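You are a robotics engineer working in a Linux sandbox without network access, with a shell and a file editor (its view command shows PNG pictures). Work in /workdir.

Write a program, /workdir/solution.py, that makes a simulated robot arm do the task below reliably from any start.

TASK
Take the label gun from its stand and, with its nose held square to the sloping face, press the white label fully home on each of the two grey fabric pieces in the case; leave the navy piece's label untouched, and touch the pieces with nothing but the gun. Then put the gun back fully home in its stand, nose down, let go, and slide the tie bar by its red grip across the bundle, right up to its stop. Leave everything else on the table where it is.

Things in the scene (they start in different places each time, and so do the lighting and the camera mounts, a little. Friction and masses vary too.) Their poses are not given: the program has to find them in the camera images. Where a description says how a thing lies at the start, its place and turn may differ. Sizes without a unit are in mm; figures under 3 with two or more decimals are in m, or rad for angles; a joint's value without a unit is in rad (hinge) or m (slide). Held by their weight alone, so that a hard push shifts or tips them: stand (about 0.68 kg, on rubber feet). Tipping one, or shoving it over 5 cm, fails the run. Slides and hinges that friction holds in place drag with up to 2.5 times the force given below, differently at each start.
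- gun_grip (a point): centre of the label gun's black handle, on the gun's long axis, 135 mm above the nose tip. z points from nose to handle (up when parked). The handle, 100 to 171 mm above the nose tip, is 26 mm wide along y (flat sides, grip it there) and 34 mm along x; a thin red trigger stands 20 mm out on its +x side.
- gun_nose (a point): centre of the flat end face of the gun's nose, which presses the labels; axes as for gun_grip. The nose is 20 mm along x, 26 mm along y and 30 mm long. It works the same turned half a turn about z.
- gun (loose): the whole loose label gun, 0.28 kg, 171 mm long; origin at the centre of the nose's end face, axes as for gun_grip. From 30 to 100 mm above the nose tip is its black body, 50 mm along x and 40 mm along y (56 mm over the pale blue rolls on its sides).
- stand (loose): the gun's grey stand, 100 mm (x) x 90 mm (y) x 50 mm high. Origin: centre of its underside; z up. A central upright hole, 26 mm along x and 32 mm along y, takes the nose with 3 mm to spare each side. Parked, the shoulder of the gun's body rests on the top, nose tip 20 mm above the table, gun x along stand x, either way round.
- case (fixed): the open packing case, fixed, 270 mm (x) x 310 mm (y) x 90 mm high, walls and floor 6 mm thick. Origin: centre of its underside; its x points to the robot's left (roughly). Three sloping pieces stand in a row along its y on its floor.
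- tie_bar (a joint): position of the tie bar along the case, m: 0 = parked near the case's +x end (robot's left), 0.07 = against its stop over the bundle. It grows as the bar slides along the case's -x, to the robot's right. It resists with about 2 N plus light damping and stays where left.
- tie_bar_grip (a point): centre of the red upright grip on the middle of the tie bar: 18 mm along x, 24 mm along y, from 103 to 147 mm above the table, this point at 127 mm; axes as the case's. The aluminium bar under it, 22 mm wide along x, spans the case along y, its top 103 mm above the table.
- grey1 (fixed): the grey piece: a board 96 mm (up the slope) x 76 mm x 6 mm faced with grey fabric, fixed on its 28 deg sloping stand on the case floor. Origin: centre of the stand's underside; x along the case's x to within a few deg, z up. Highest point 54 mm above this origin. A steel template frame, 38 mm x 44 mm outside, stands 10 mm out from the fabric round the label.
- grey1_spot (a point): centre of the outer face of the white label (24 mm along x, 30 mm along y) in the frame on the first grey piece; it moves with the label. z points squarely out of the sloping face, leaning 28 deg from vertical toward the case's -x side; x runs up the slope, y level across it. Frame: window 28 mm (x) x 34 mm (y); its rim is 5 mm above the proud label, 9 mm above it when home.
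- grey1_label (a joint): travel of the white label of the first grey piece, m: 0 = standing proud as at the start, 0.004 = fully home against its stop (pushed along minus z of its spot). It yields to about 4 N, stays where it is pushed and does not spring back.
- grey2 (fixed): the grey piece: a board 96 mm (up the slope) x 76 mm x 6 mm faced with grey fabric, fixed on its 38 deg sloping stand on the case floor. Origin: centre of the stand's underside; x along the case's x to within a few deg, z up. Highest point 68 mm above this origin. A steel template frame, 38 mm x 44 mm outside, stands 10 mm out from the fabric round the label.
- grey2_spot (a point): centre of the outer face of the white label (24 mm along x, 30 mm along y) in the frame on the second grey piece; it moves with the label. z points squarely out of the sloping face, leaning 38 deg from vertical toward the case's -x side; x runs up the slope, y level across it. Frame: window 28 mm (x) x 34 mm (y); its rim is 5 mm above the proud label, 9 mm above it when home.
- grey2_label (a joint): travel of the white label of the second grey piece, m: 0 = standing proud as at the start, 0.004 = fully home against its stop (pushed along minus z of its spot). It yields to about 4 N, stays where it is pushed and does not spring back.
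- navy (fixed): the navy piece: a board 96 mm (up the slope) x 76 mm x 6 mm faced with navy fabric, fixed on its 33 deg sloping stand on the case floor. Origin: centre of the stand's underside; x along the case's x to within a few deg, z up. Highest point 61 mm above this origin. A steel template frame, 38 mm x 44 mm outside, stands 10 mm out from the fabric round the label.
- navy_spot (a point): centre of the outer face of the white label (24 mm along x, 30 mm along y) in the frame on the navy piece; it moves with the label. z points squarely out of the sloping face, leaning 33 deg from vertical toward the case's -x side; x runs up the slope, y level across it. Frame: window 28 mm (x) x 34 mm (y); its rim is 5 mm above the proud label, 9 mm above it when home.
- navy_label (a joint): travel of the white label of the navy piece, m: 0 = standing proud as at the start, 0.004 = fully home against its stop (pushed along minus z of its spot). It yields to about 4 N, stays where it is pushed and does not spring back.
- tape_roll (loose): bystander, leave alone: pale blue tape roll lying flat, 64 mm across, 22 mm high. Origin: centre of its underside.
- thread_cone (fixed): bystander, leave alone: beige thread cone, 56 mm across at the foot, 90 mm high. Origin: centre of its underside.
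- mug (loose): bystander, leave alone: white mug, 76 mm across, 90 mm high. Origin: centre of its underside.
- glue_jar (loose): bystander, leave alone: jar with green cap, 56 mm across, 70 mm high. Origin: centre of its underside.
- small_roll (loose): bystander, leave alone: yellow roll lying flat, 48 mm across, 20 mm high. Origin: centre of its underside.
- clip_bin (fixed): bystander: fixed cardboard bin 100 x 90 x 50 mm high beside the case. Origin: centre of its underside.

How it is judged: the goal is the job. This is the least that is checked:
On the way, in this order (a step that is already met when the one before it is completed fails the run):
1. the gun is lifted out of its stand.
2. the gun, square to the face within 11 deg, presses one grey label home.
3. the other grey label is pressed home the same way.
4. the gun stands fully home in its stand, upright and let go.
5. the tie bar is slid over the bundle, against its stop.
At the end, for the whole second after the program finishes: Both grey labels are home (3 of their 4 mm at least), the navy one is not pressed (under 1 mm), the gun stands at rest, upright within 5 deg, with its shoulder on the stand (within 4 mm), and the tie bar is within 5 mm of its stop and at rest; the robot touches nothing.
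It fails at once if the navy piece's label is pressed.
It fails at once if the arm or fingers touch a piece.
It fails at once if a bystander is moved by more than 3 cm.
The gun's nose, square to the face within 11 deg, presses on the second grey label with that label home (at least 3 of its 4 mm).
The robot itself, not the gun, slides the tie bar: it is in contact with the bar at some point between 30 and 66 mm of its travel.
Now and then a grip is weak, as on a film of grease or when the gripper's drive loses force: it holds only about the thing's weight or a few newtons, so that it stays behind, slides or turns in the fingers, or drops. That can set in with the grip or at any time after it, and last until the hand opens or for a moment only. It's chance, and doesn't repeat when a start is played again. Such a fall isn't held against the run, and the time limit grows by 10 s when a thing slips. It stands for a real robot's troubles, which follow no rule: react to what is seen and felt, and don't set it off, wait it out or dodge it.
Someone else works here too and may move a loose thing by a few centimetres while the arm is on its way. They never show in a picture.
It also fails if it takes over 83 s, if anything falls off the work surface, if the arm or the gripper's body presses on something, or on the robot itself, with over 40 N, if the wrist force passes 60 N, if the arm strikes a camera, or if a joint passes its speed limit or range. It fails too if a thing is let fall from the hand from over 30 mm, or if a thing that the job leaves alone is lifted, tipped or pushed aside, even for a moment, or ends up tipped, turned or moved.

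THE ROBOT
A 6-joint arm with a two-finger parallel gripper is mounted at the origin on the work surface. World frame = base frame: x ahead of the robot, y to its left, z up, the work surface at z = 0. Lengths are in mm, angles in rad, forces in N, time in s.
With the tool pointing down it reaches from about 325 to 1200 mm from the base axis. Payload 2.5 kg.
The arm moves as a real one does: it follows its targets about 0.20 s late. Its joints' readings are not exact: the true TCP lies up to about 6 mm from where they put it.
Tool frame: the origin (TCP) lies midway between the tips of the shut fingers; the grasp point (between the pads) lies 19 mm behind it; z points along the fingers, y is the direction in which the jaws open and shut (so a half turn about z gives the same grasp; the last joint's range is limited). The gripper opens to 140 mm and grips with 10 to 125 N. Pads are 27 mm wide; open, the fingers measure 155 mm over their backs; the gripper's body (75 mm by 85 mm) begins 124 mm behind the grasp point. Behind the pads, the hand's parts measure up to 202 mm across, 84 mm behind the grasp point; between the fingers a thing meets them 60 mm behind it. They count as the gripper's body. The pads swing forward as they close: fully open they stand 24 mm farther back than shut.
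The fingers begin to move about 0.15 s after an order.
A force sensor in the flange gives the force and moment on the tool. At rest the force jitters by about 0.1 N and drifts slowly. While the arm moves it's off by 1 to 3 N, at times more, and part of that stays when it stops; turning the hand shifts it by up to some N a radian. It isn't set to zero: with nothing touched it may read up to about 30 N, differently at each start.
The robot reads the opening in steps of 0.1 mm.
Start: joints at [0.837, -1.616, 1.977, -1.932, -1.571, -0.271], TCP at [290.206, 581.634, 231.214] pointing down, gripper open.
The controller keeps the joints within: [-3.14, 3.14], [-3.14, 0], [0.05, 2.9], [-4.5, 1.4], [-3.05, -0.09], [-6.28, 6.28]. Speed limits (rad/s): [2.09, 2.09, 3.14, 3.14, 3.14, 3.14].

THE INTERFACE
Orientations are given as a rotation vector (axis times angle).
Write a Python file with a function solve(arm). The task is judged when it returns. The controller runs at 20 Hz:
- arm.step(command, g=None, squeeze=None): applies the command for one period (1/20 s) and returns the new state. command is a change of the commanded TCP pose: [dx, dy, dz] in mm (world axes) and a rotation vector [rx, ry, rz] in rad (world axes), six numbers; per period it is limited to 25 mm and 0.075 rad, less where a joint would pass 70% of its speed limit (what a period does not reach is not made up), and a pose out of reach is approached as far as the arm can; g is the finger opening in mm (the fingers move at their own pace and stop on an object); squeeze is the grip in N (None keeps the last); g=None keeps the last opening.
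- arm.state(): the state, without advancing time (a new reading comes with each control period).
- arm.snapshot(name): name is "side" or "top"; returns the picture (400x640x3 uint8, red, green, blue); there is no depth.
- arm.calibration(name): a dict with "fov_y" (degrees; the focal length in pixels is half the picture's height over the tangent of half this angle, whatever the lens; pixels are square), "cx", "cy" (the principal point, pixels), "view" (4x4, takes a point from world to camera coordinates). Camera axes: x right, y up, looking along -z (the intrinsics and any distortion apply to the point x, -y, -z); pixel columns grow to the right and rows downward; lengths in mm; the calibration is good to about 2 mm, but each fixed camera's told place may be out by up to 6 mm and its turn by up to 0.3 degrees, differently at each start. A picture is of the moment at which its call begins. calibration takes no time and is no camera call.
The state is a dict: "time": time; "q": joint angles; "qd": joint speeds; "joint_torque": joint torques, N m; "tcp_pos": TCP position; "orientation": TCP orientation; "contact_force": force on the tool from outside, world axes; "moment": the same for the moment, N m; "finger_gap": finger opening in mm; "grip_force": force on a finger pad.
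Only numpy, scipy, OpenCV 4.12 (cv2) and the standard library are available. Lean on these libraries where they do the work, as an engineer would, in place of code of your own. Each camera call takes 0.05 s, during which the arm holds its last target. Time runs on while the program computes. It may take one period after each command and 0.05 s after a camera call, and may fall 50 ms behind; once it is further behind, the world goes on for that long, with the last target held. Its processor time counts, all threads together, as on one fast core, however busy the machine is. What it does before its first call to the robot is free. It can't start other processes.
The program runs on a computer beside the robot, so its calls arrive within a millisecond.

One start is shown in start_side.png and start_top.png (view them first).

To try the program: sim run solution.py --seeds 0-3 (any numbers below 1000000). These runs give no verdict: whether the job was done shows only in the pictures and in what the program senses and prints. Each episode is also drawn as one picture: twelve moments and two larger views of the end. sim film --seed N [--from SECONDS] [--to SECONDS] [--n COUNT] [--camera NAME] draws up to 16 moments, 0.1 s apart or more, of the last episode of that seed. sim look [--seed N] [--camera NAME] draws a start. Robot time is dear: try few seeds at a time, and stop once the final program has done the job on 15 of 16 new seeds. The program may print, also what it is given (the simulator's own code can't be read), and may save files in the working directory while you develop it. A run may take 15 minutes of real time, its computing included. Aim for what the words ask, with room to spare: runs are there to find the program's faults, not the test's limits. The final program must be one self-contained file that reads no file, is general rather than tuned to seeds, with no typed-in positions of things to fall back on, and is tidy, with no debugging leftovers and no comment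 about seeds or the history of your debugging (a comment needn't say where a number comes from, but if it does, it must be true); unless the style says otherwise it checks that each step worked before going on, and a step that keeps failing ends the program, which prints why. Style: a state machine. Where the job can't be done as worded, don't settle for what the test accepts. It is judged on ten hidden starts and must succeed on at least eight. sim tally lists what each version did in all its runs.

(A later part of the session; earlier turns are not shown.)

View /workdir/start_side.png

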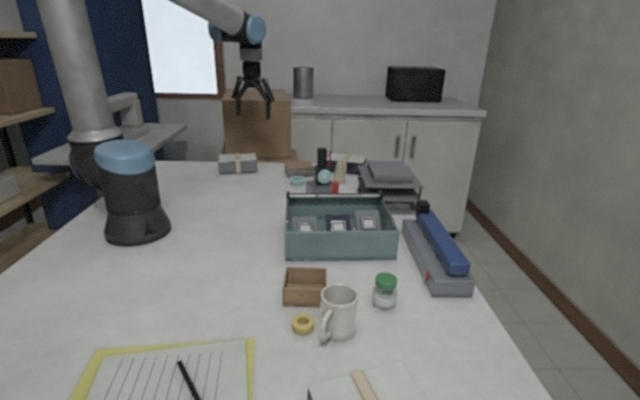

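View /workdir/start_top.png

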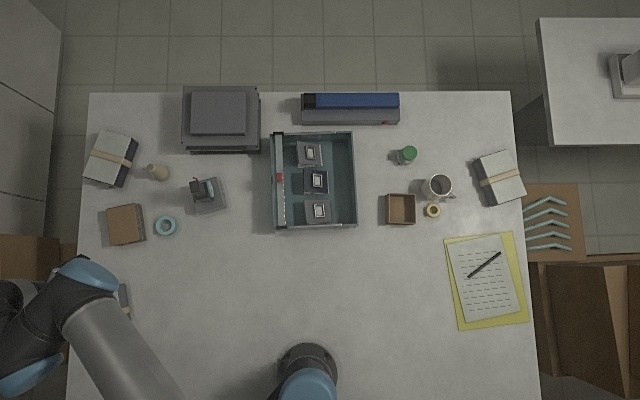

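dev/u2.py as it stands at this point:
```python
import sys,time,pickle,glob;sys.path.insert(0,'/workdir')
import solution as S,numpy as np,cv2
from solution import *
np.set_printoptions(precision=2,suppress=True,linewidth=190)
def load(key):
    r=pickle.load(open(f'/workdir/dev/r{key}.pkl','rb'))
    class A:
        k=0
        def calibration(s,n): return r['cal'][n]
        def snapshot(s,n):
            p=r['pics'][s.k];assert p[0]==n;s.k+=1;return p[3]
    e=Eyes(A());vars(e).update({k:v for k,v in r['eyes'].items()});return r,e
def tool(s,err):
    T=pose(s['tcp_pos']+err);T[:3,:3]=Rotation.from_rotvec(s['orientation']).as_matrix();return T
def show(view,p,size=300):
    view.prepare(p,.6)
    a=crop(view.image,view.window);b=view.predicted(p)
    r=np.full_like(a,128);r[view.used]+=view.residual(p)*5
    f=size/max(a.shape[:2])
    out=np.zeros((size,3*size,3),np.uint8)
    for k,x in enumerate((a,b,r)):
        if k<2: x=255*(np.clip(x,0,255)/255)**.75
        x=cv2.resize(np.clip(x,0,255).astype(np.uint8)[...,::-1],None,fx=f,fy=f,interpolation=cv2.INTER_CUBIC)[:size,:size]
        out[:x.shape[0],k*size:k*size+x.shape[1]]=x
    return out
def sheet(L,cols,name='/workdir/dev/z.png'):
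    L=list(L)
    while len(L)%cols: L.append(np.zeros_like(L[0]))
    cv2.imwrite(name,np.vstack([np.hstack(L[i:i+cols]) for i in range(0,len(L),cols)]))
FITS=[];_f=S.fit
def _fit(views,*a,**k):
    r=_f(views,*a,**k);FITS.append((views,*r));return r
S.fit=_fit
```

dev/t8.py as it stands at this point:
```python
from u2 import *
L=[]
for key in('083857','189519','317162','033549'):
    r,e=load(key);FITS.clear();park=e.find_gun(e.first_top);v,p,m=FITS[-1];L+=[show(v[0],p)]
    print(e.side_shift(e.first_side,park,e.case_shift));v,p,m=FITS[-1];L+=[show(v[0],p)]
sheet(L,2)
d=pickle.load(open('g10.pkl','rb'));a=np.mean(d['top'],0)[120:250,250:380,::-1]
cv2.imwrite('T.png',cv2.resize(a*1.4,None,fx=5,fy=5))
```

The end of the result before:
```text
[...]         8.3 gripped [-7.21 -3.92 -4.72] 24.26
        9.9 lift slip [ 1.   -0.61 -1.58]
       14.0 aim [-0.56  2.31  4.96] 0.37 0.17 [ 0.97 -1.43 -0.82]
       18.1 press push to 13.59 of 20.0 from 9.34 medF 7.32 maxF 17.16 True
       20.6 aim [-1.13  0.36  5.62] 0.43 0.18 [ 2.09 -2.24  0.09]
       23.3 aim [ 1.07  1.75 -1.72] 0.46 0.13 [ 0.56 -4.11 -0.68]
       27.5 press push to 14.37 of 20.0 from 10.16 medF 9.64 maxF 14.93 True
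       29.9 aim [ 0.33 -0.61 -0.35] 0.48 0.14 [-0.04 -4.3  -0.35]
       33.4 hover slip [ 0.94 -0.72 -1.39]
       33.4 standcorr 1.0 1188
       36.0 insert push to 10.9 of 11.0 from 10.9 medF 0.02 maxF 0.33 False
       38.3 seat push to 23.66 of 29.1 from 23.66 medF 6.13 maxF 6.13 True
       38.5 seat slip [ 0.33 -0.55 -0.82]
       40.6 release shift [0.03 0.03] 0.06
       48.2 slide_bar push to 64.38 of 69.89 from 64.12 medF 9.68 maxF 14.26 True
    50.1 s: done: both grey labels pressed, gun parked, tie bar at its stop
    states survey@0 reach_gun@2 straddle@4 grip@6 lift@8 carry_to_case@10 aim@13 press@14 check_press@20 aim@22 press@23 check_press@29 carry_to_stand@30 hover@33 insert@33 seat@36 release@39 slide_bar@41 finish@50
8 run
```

```bash
cd /workdir/dev; cat > t8.py <<'E'
from u2 import *
L=[]
for key in('227628','084809','398434','035192','037876','004221','311821'):
    r,e=load(key);park=e.find_gun(e.first_top);e.find_case(park);cs=e.case_shift.copy();FITS.clear();e.find_labels(park)
    print(key,cs,e.case_shift,e.stand_shift,[(f[1][-2:],round(f[2],2)) for f in FITS]);v,p,m=FITS[-1]
    n,a,res,spot,t=r['aims'][0];e.arm.k=n-4;FITS.clear();e.aim(*a);w,q,_=FITS[0]
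    if len(L)<10:L+=[show(v[1],p),show(w[1],q)]
r,e=load('050958');a=np.zeros((300,900,3),np.uint8);a[:,:480]=cv2.resize(e.first_top[90:290,160:480,::-1],None,fx=1.5,fy=1.5);a[:,480:]=cv2.resize(e.first_side[100:300,200:480,::-1],None,fx=1.5,fy=1.5);L.append(a)
w=whitened(e.first_top);m=cv2.morphologyEx(teal(w,1.09).astype(np.uint8),cv2.MORPH_OPEN,np.ones((3,3)));a=a*0;a[:,:480]=cv2.resize(np.uint8(m*255),None,fx=.75,fy=.75)[...,None];L.append(a)
sheet(L,2)
E
python3 t8.py
```

View /workdir/dev/z.png

```text
227628 [-2.71 -0.04] [-2.51  0.07] [-2.44 -1.08] [(array([-2.93,  0.29]), np.float64(0.17)), (array([-2.93,  0.11]), np.float64(0.27)), (array([-2.51,  0.07]), np.float64(0.17))]
084809 [0.6  0.98] [0.82 0.16] [-0.16 -0.31] [(array([0.88, 0.37]), np.float64(0.26)), (array([0.85, 0.23]), np.float64(0.15)), (array([0.82, 0.16]), np.float64(0.17))]
398434 [-0.04 -2.1 ] [-0.56 -2.23] [-1.26 -2.22] [(array([-0.31, -2.45]), np.float64(0.48)), (array([-0.24, -2.26]), np.float64(0.27)), (array([-0.56, -2.23]), np.float64(0.22))]
035192 [-2.22 -0.45] [-2.13 -0.62] [-1.63 -0.33] [(array([-2.06, -0.6 ]), np.float64(0.5)), (array([-1.97, -0.61]), np.float64(0.24)), (array([-2.13, -0.62]), np.float64(0.28))]
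037876 [ 2.13 -1.33] [ 2.49 -1.27] [ 2.88 -1.64] [(array([ 2.51, -1.33]), np.float64(0.16)), (array([ 2.55, -1.69]), np.float64(0.41)), (array([ 2.49, -1.27]), np.float64(0.17))]
004221 [-4.27 -0.21] [-4.08 -0.08] [-4.29  0.66] [(array([-3.96, -0.43]), np.float64(0.42)), (array([-4.04, -0.07]), np.float64(0.22)), (array([-4.08, -0.08]), np.float64(0.2))]
311821 [-0.91  1.4 ] [-0.29  1.93] [-0.25  2.45] [(array([-0.36,  1.9 ]), np.float64(0.1)), (array([-0.39,  1.36]), np.float64(0.45)), (array([-0.29,  1.93]), np.float64(0.17))]
```

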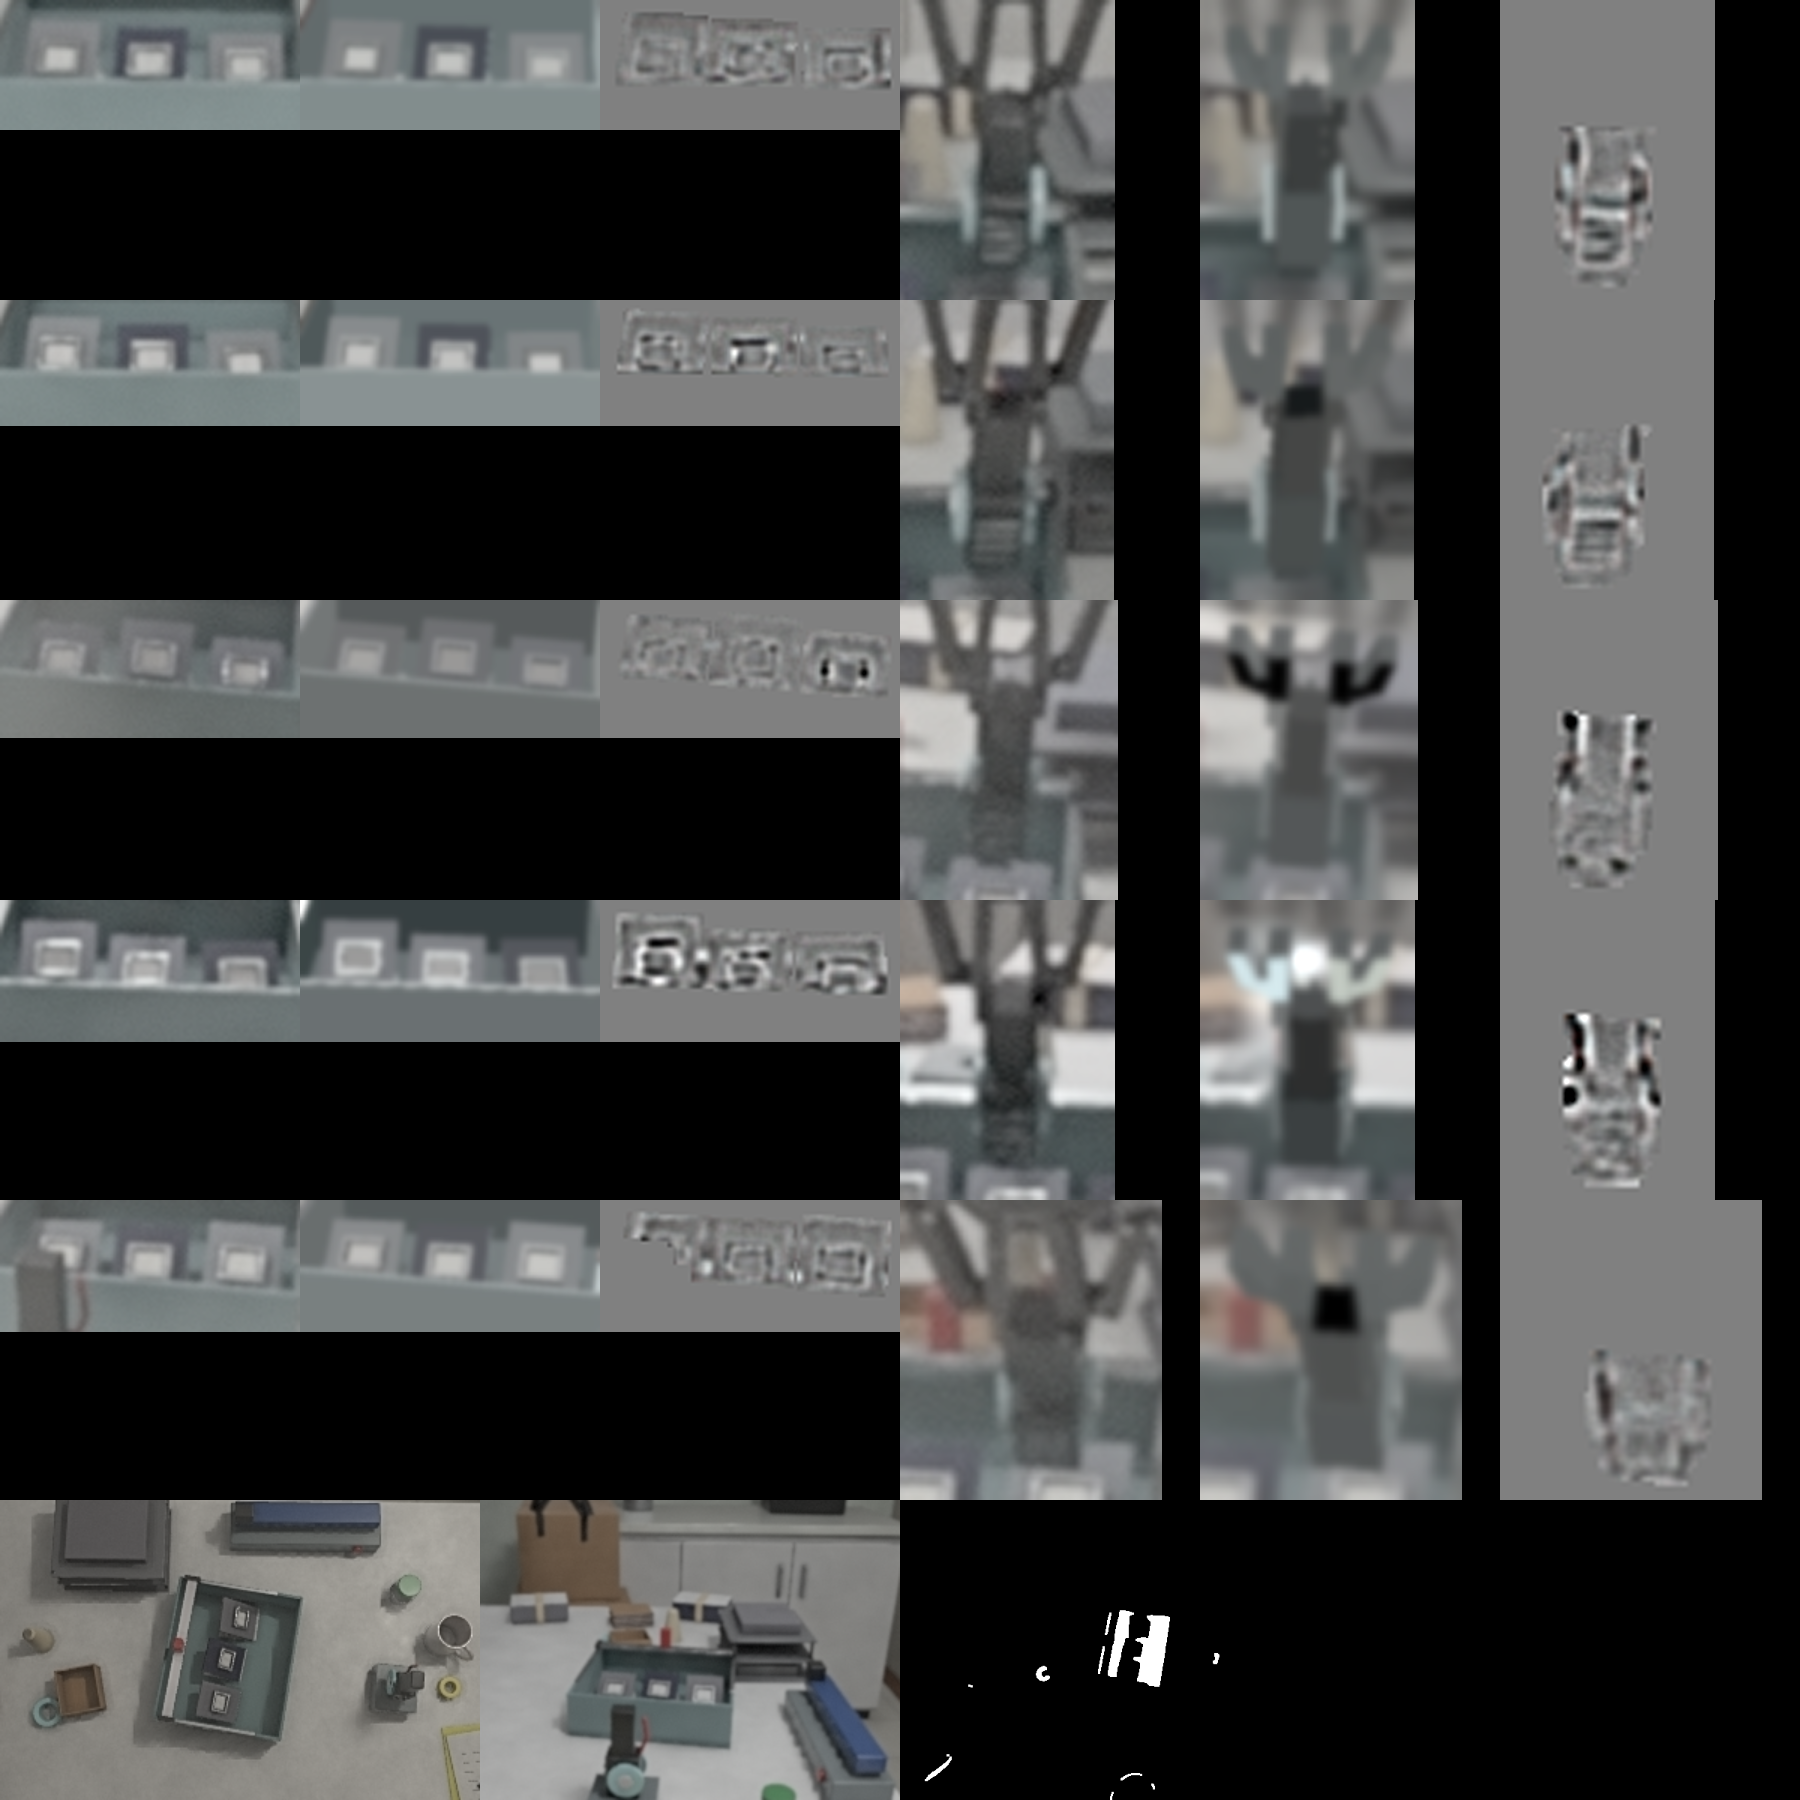

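```bash
cd /workdir/dev; cat > t12.py <<'E'
from u2 import *
import multiprocessing as mp,os
KEYS='121186 320004 135558 449106 004221 398434 037876 227628 035192 311821 084809 317162 033549'.split()
def evaluate(key):
    r,e=load(key);out=[]
    park=e.find_gun(e.first_top);e.find_case(park);e.find_labels(park)
    log=r['log'];T_=np.array([l['time'] for l in log])
    for k,(n,a,res,sp,ta) in enumerate(r['aims']):
        st=r['pics'][n-1][1]
        sp=min(e.spots,key=lambda s:np.linalg.norm(s-sp))
        evs=[(i,x) for i,x in enumerate(r['ev']) if x[0]=='press' and r['ev'][i+1][0]=='check_press' and np.array_equal(x[4],a[1])]
        if not evs:continue
        if st=='aim': evs=[x for x in evs if x[1][1]>=ta-.01][:1]
        else: evs=[x for x in evs if x[1][1]<ta][-1:]
        if not evs or (st=='aim' and evs[0][1][1]-ta>12):continue
        i,ev=evs[0];seg=[l for l in log if ev[1]<l['time']<r['ev'][i+1][1] and l['tag']=='press']
        deep=min(seg,key=lambda l:l['tcp_pos']@sp[:3,2])
        pr=[p for p in r.get('probes',[]) if ev[1]<p[0]<r['ev'][i+1][1]]
        e.arm.k=n-4;raw=tool(r['pics'][n-1][2],np.zeros(3));T,held=a[:2];top,side=e.picture('top'),e.picture('side');e0=T[:3,3]-raw[:3,3]
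        zs=[x for x in r['ev'] if x[0]=='lift' and x[1]<ta][-1][3][2]
        def views(scene,d,shift=e.case_shift):
            palm=[(PALM,T@up(-d))]
            return [View(e.top,top,scene,None,(0,0),e.top.hidden_by(palm),e.first_top),View(e.side,side,scene,None,shift,e.side.hidden_by(palm,e.case_shift),e.side_backdrop)]
        def scene(o,c=(0,0,0)): h=pose(o)@T;return hand_with_gun(h,shifted(h@held,c))
        def score(o,c=(0,0,0)):
            z=apply(inv(sp),shifted(tool(deep,e0+o)@held,c)[:3,3])[2]+4.3
            x=np.nan
            if pr:
                h=pr[0][1].copy();h[:3,3]+=e0+o-pr[0][2];x=apply(inv(sp),shifted(h@held,c)[:3,3])[0]
            return [x,z]
        sc=(3,2,1.5,1,.6,.6,.6);row=[]
        p70,_=S.fit(views(scene,70),(0,0,0),(1.5,)*3,sc);row+=score(p70)
        p,_=S.fit(views(scene,104),(0,0,0),(1.5,)*3,sc);row+=score(p)
        dz=zs-e0[2]
        for d in (70,104):
            q,m=S.fit(views(lambda p:scene((p[0],p[1],dz)),d,lambda p:e.case_shift+(0,p[2])),(0,0,0),(1.5,1.5,.5),sc);row+=score(np.array([*q[:2],dz]))
        row+=[q[2],m]
        l,_=S.fit(views(lambda p:scene(p[:3],p[3:]),104),(*p,0,0,0),(1.5,)*5+(.03,),(2,1.5,1,.6,.6),spread=np.array([99,99,99,2,2,.3]));row+=score(l[:3],l[3:])+[*l[3:]*[1,1,57.3]]
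        out.append([int(key),*row])
    return out
with mp.Pool(4) as P:o=np.array(sum(P.map(evaluate,KEYS),[]))
np.set_printoptions(precision=1);print(o);np.set_printoptions(precision=2);print(np.nanmean(o[:,1:],0));print(np.nanstd(o[:,1:],0))
E
OMP_NUM_THREADS=1 python3 t12.py
```

```text
[[121186.      -3.4     -0.9     -3.1     -0.3     -2.8     -0.2     -2.9     -0.1      0.       0.2     -2.9     -1.      -1.2     -3.1     -0.5]
 [121186.      -2.3     -0.2     -2.4     -0.1     -2.4     -0.4     -2.5     -0.3     -0.1      0.2     -3.4     -2.3     -2.8     -3.2     -0.4]
 [121186.      -4.8     -2.3     -2.6     -0.3     -3.1     -0.5     -3.      -0.5     -0.8      0.3     -3.4     -1.1     -2.8     -2.      -0.1]
 [121186.      -3.1     -0.5     -2.       0.5     -3.1     -0.5     -3.      -0.5     -0.6      0.3     -3.1     -0.6     -3.2     -2.      -0.2]
 [320004.      -1.8     -1.4     -1.3      0.8     -1.8     -0.8     -1.9     -0.8     -0.4      0.2      0.8     -0.      -0.9     -1.      -2.1]
 [320004.      -1.1      0.2     -1.1      0.8     -1.7     -0.9     -1.8     -0.8     -0.6      0.2      0.9      0.5     -0.5     -0.5     -1.9]
 [320004.      -1.5      0.5     -0.6      2.      -2.9     -0.5     -3.1     -0.4     -1.5      0.2      1.1      2.4      0.8      0.2     -0.5]
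 [320004.      -0.6      0.9     -0.6      1.7     -2.4     -1.      -2.9     -0.5     -1.3      0.2     -0.3      0.9     -1.1     -1.5     -0.5]
 [135558.      -2.8      0.5     -3.2      0.4     -3.5     -0.8     -3.9     -0.6     -0.8      0.3     -0.3      0.5     -1.7      0.1     -2.5]
 [135558.      -2.5      0.6     -3.       0.3     -2.8     -1.2     -3.6     -0.8     -0.7      0.3      0.6     -0.2     -0.8     -1.6     -2.7]
 [135558.      -3.6     -0.8     -3.       0.5     -4.2     -1.2     -4.5     -1.      -1.4      0.2     -2.1     -0.3      1.1     -3.6     -0.7]
 [135558.      -4.3     -1.      -3.4      1.      -4.2     -1.2     -4.9     -0.7     -1.8      0.2     -2.9     -0.9     -0.1     -4.2     -0.5]
 [449106.      -1.9      2.3     -2.3      2.      -3.6     -0.2     -3.7     -0.1     -0.9      0.1     -1.1      2.3      1.8      1.      -0.5]
 [449106.      -1.6      2.2     -1.7      1.9     -3.6     -0.2     -3.7     -0.1     -1.1      0.2     -1.3      2.4      1.2      0.2      0. ]
 [449106.      -1.7      4.2     -2.2      2.7     -3.4     -0.3     -3.7     -0.2     -1.2      0.2      0.8      3.4      1.4      0.7     -2.2]
 [449106.      -1.3      3.5     -2.1      2.7     -3.3     -0.3     -3.6     -0.2     -1.1      0.2      0.3      2.9      0.8      0.5     -1.8]
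 [  4221.       nan      0.7      nan     -0.4      nan      0.8      nan      0.6      0.5      0.2      nan      0.6      0.1      2.2     -0. ]
 [  4221.       nan      1.4      nan     -0.2      nan      0.5      nan      0.5      0.2      0.2      nan     -0.      -0.7      1.       0. ]
 [  4221.       nan     -0.7      nan      1.1      nan      1.       nan      0.8      0.1      0.2      nan     -0.8     -3.3     -1.       0.4]
 [  4221.       nan     -3.6      nan      0.9      nan      0.9      nan      0.7      0.3      0.2      nan     -1.6     -4.2     -0.8     -0.2]
 [398434.       nan     -2.4      nan      1.3      nan     -0.       nan      0.      -1.       0.3      nan     -3.4     -3.      -7.1     -0.8]
 [398434.       nan     -1.9      nan      1.1      nan     -0.3      nan     -0.1     -1.       0.3      nan     -3.7     -4.5     -5.3     -1.9]
 [398434.       nan      0.9      nan      1.       nan     -0.5      nan     -0.3     -0.7      0.2      nan      0.3     -0.5     -2.4     -0.7]
 [398434.       nan      1.5      nan      1.8      nan     -0.3      nan     -0.2     -0.9      0.2      nan      1.1     -0.      -2.2     -0.5]
 [ 37876.       nan      1.5      nan      2.1      nan     -1.7      nan     -1.5     -1.9      0.2      nan      1.       2.9      0.4     -0.3]
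 [ 37876.       nan      1.8      nan      1.6      nan     -2.1      nan     -1.6     -2.2      0.2      nan      1.4      3.5     -0.5     -0. ]
 [ 37876.       nan     -0.1      nan      1.5      nan     -1.1      nan     -0.9     -1.       0.2      nan      1.6      3.7     -1.1     -0.6]
 [ 37876.       nan     -0.5      nan      1.5      nan     -1.4      nan     -1.      -0.9      0.2      nan      1.5      2.9     -0.4     -0.7]
 [227628.       nan      4.4      nan      4.       nan     -0.2      nan      0.1     -1.4      0.2      nan      3.1      1.7     -3.8     -0.8]
 [227628.       nan      4.4      nan      3.7      nan      0.1      nan     -0.3     -1.5      0.2      nan      2.8      2.1     -3.2     -1.6]
 [227628.       nan      4.       nan      4.6      nan     -0.1      nan      0.6     -2.1      0.2      nan      4.2     -0.9     -1.6     -0.3]
 [227628.       nan      3.5      nan      4.4      nan     -0.7      nan      0.2     -2.2      0.2      nan      3.4      1.1     -1.9     -0.6]
 [ 35192.       nan     -3.5      nan     -0.3      nan     -0.1      nan      0.1     -0.2      0.3      nan     -2.6     -0.4     -2.9     -0.5]
 [ 35192.       nan     -2.7      nan     -0.6      nan     -0.       nan      0.1     -0.3      0.3      nan     -1.3     -2.4     -0.2     -1.5]
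 [ 35192.       nan     -0.3      nan      0.7      nan      0.2      nan      0.3     -0.1      0.2      nan      0.6     -0.2      0.5     -0.9]
 [ 35192.       nan     -0.3      nan      0.2      nan      0.3      nan      0.5     -0.       0.2      nan     -0.3      0.5     -1.6     -0.4]
 [311821.       nan      1.3      nan      1.6      nan     -0.6      nan     -0.3     -0.8      0.3      nan      1.6     -2.       0.9      0.4]
 [311821.       nan      0.1      nan      1.       nan     -1.6      nan     -0.5     -0.7      0.3      nan      0.7     -2.8     -0.5      0.2]
 [311821.       nan      1.       nan     -0.7      nan      0.2      nan     -0.4      0.1      0.2      nan      0.3     -0.1      1.7     -2.3]
 [311821.       nan      0.6      nan     -1.3      nan     -0.2      nan     -0.7      0.2      0.2      nan      1.      -0.2      2.8     -1.9]
 [ 84809.       nan      4.       nan      4.1      nan     -0.6      nan     -0.6     -2.       0.2      nan      4.4      0.6     -0.2     -1.1]
 [ 84809.       nan      4.8      nan      4.3      nan     -0.8      nan     -0.6     -2.2      0.2      nan      4.       1.5     -1.1      0.2]
 [ 84809.       nan     -0.3      nan      2.7      nan     -0.5      nan     -0.3     -2.       0.2      nan      0.2     -0.5     -4.9     -0.5]
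 [ 84809.       nan      0.2      nan      1.3      nan     -0.4      nan     -0.5     -1.6      0.2      nan     -0.9     -1.1     -5.9     -0.2]
 [317162.      -2.2      0.6     -2.1      1.3     -2.2      0.7     -2.5      0.9     -0.1      0.2      0.2      1.       0.1     -0.8     -1.9]
 [317162.      -2.4     -0.6     -1.5      1.8     -1.7      0.5     -2.       0.6     -0.3      0.2      0.7      1.4      0.4     -1.1     -1.8]
 [317162.      -1.6      1.1     -0.       3.      -2.       0.6     -2.2      0.7     -1.5      0.2     -0.3      2.3     -1.6     -0.1     -0.5]
 [317162.      -2.1      0.1     -1.3      1.2     -1.8      0.4     -1.9      0.5     -0.9      0.2     -1.5      0.2     -2.6     -0.7     -0.8]
 [ 33549.      -3.1     -0.4     -4.      -1.      -3.5     -0.8     -3.7     -0.6     -0.4      0.2     -1.7      0.1      3.2      1.      -0.8]
 [ 33549.      -3.3     -0.5     -3.9     -0.8     -3.6     -0.7     -3.8     -0.6     -0.3      0.2     -0.8      0.5      3.       0.5     -1.3]
 [ 33549.      -3.3      1.6     -4.3     -0.9     -4.1     -0.3     -4.2     -0.3     -0.       0.2     -1.3      0.8      1.6      3.8     -1.7]
 [ 33549.      -3.5      0.4     -4.4     -1.3     -3.9     -0.5     -3.9     -0.5      0.1      0.2     -1.7      0.6      1.4      3.4     -1.3]]
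[-2.49  0.58 -2.33  1.21 -2.98 -0.37 -3.21 -0.23 -0.83  0.22 -0.95  0.67 -0.17 -1.02 -0.85]
[1.04 1.97 1.18 1.51 0.8  0.66 0.85 0.56 0.74 0.04 1.45 1.79 2.01 2.21 0.78]
```

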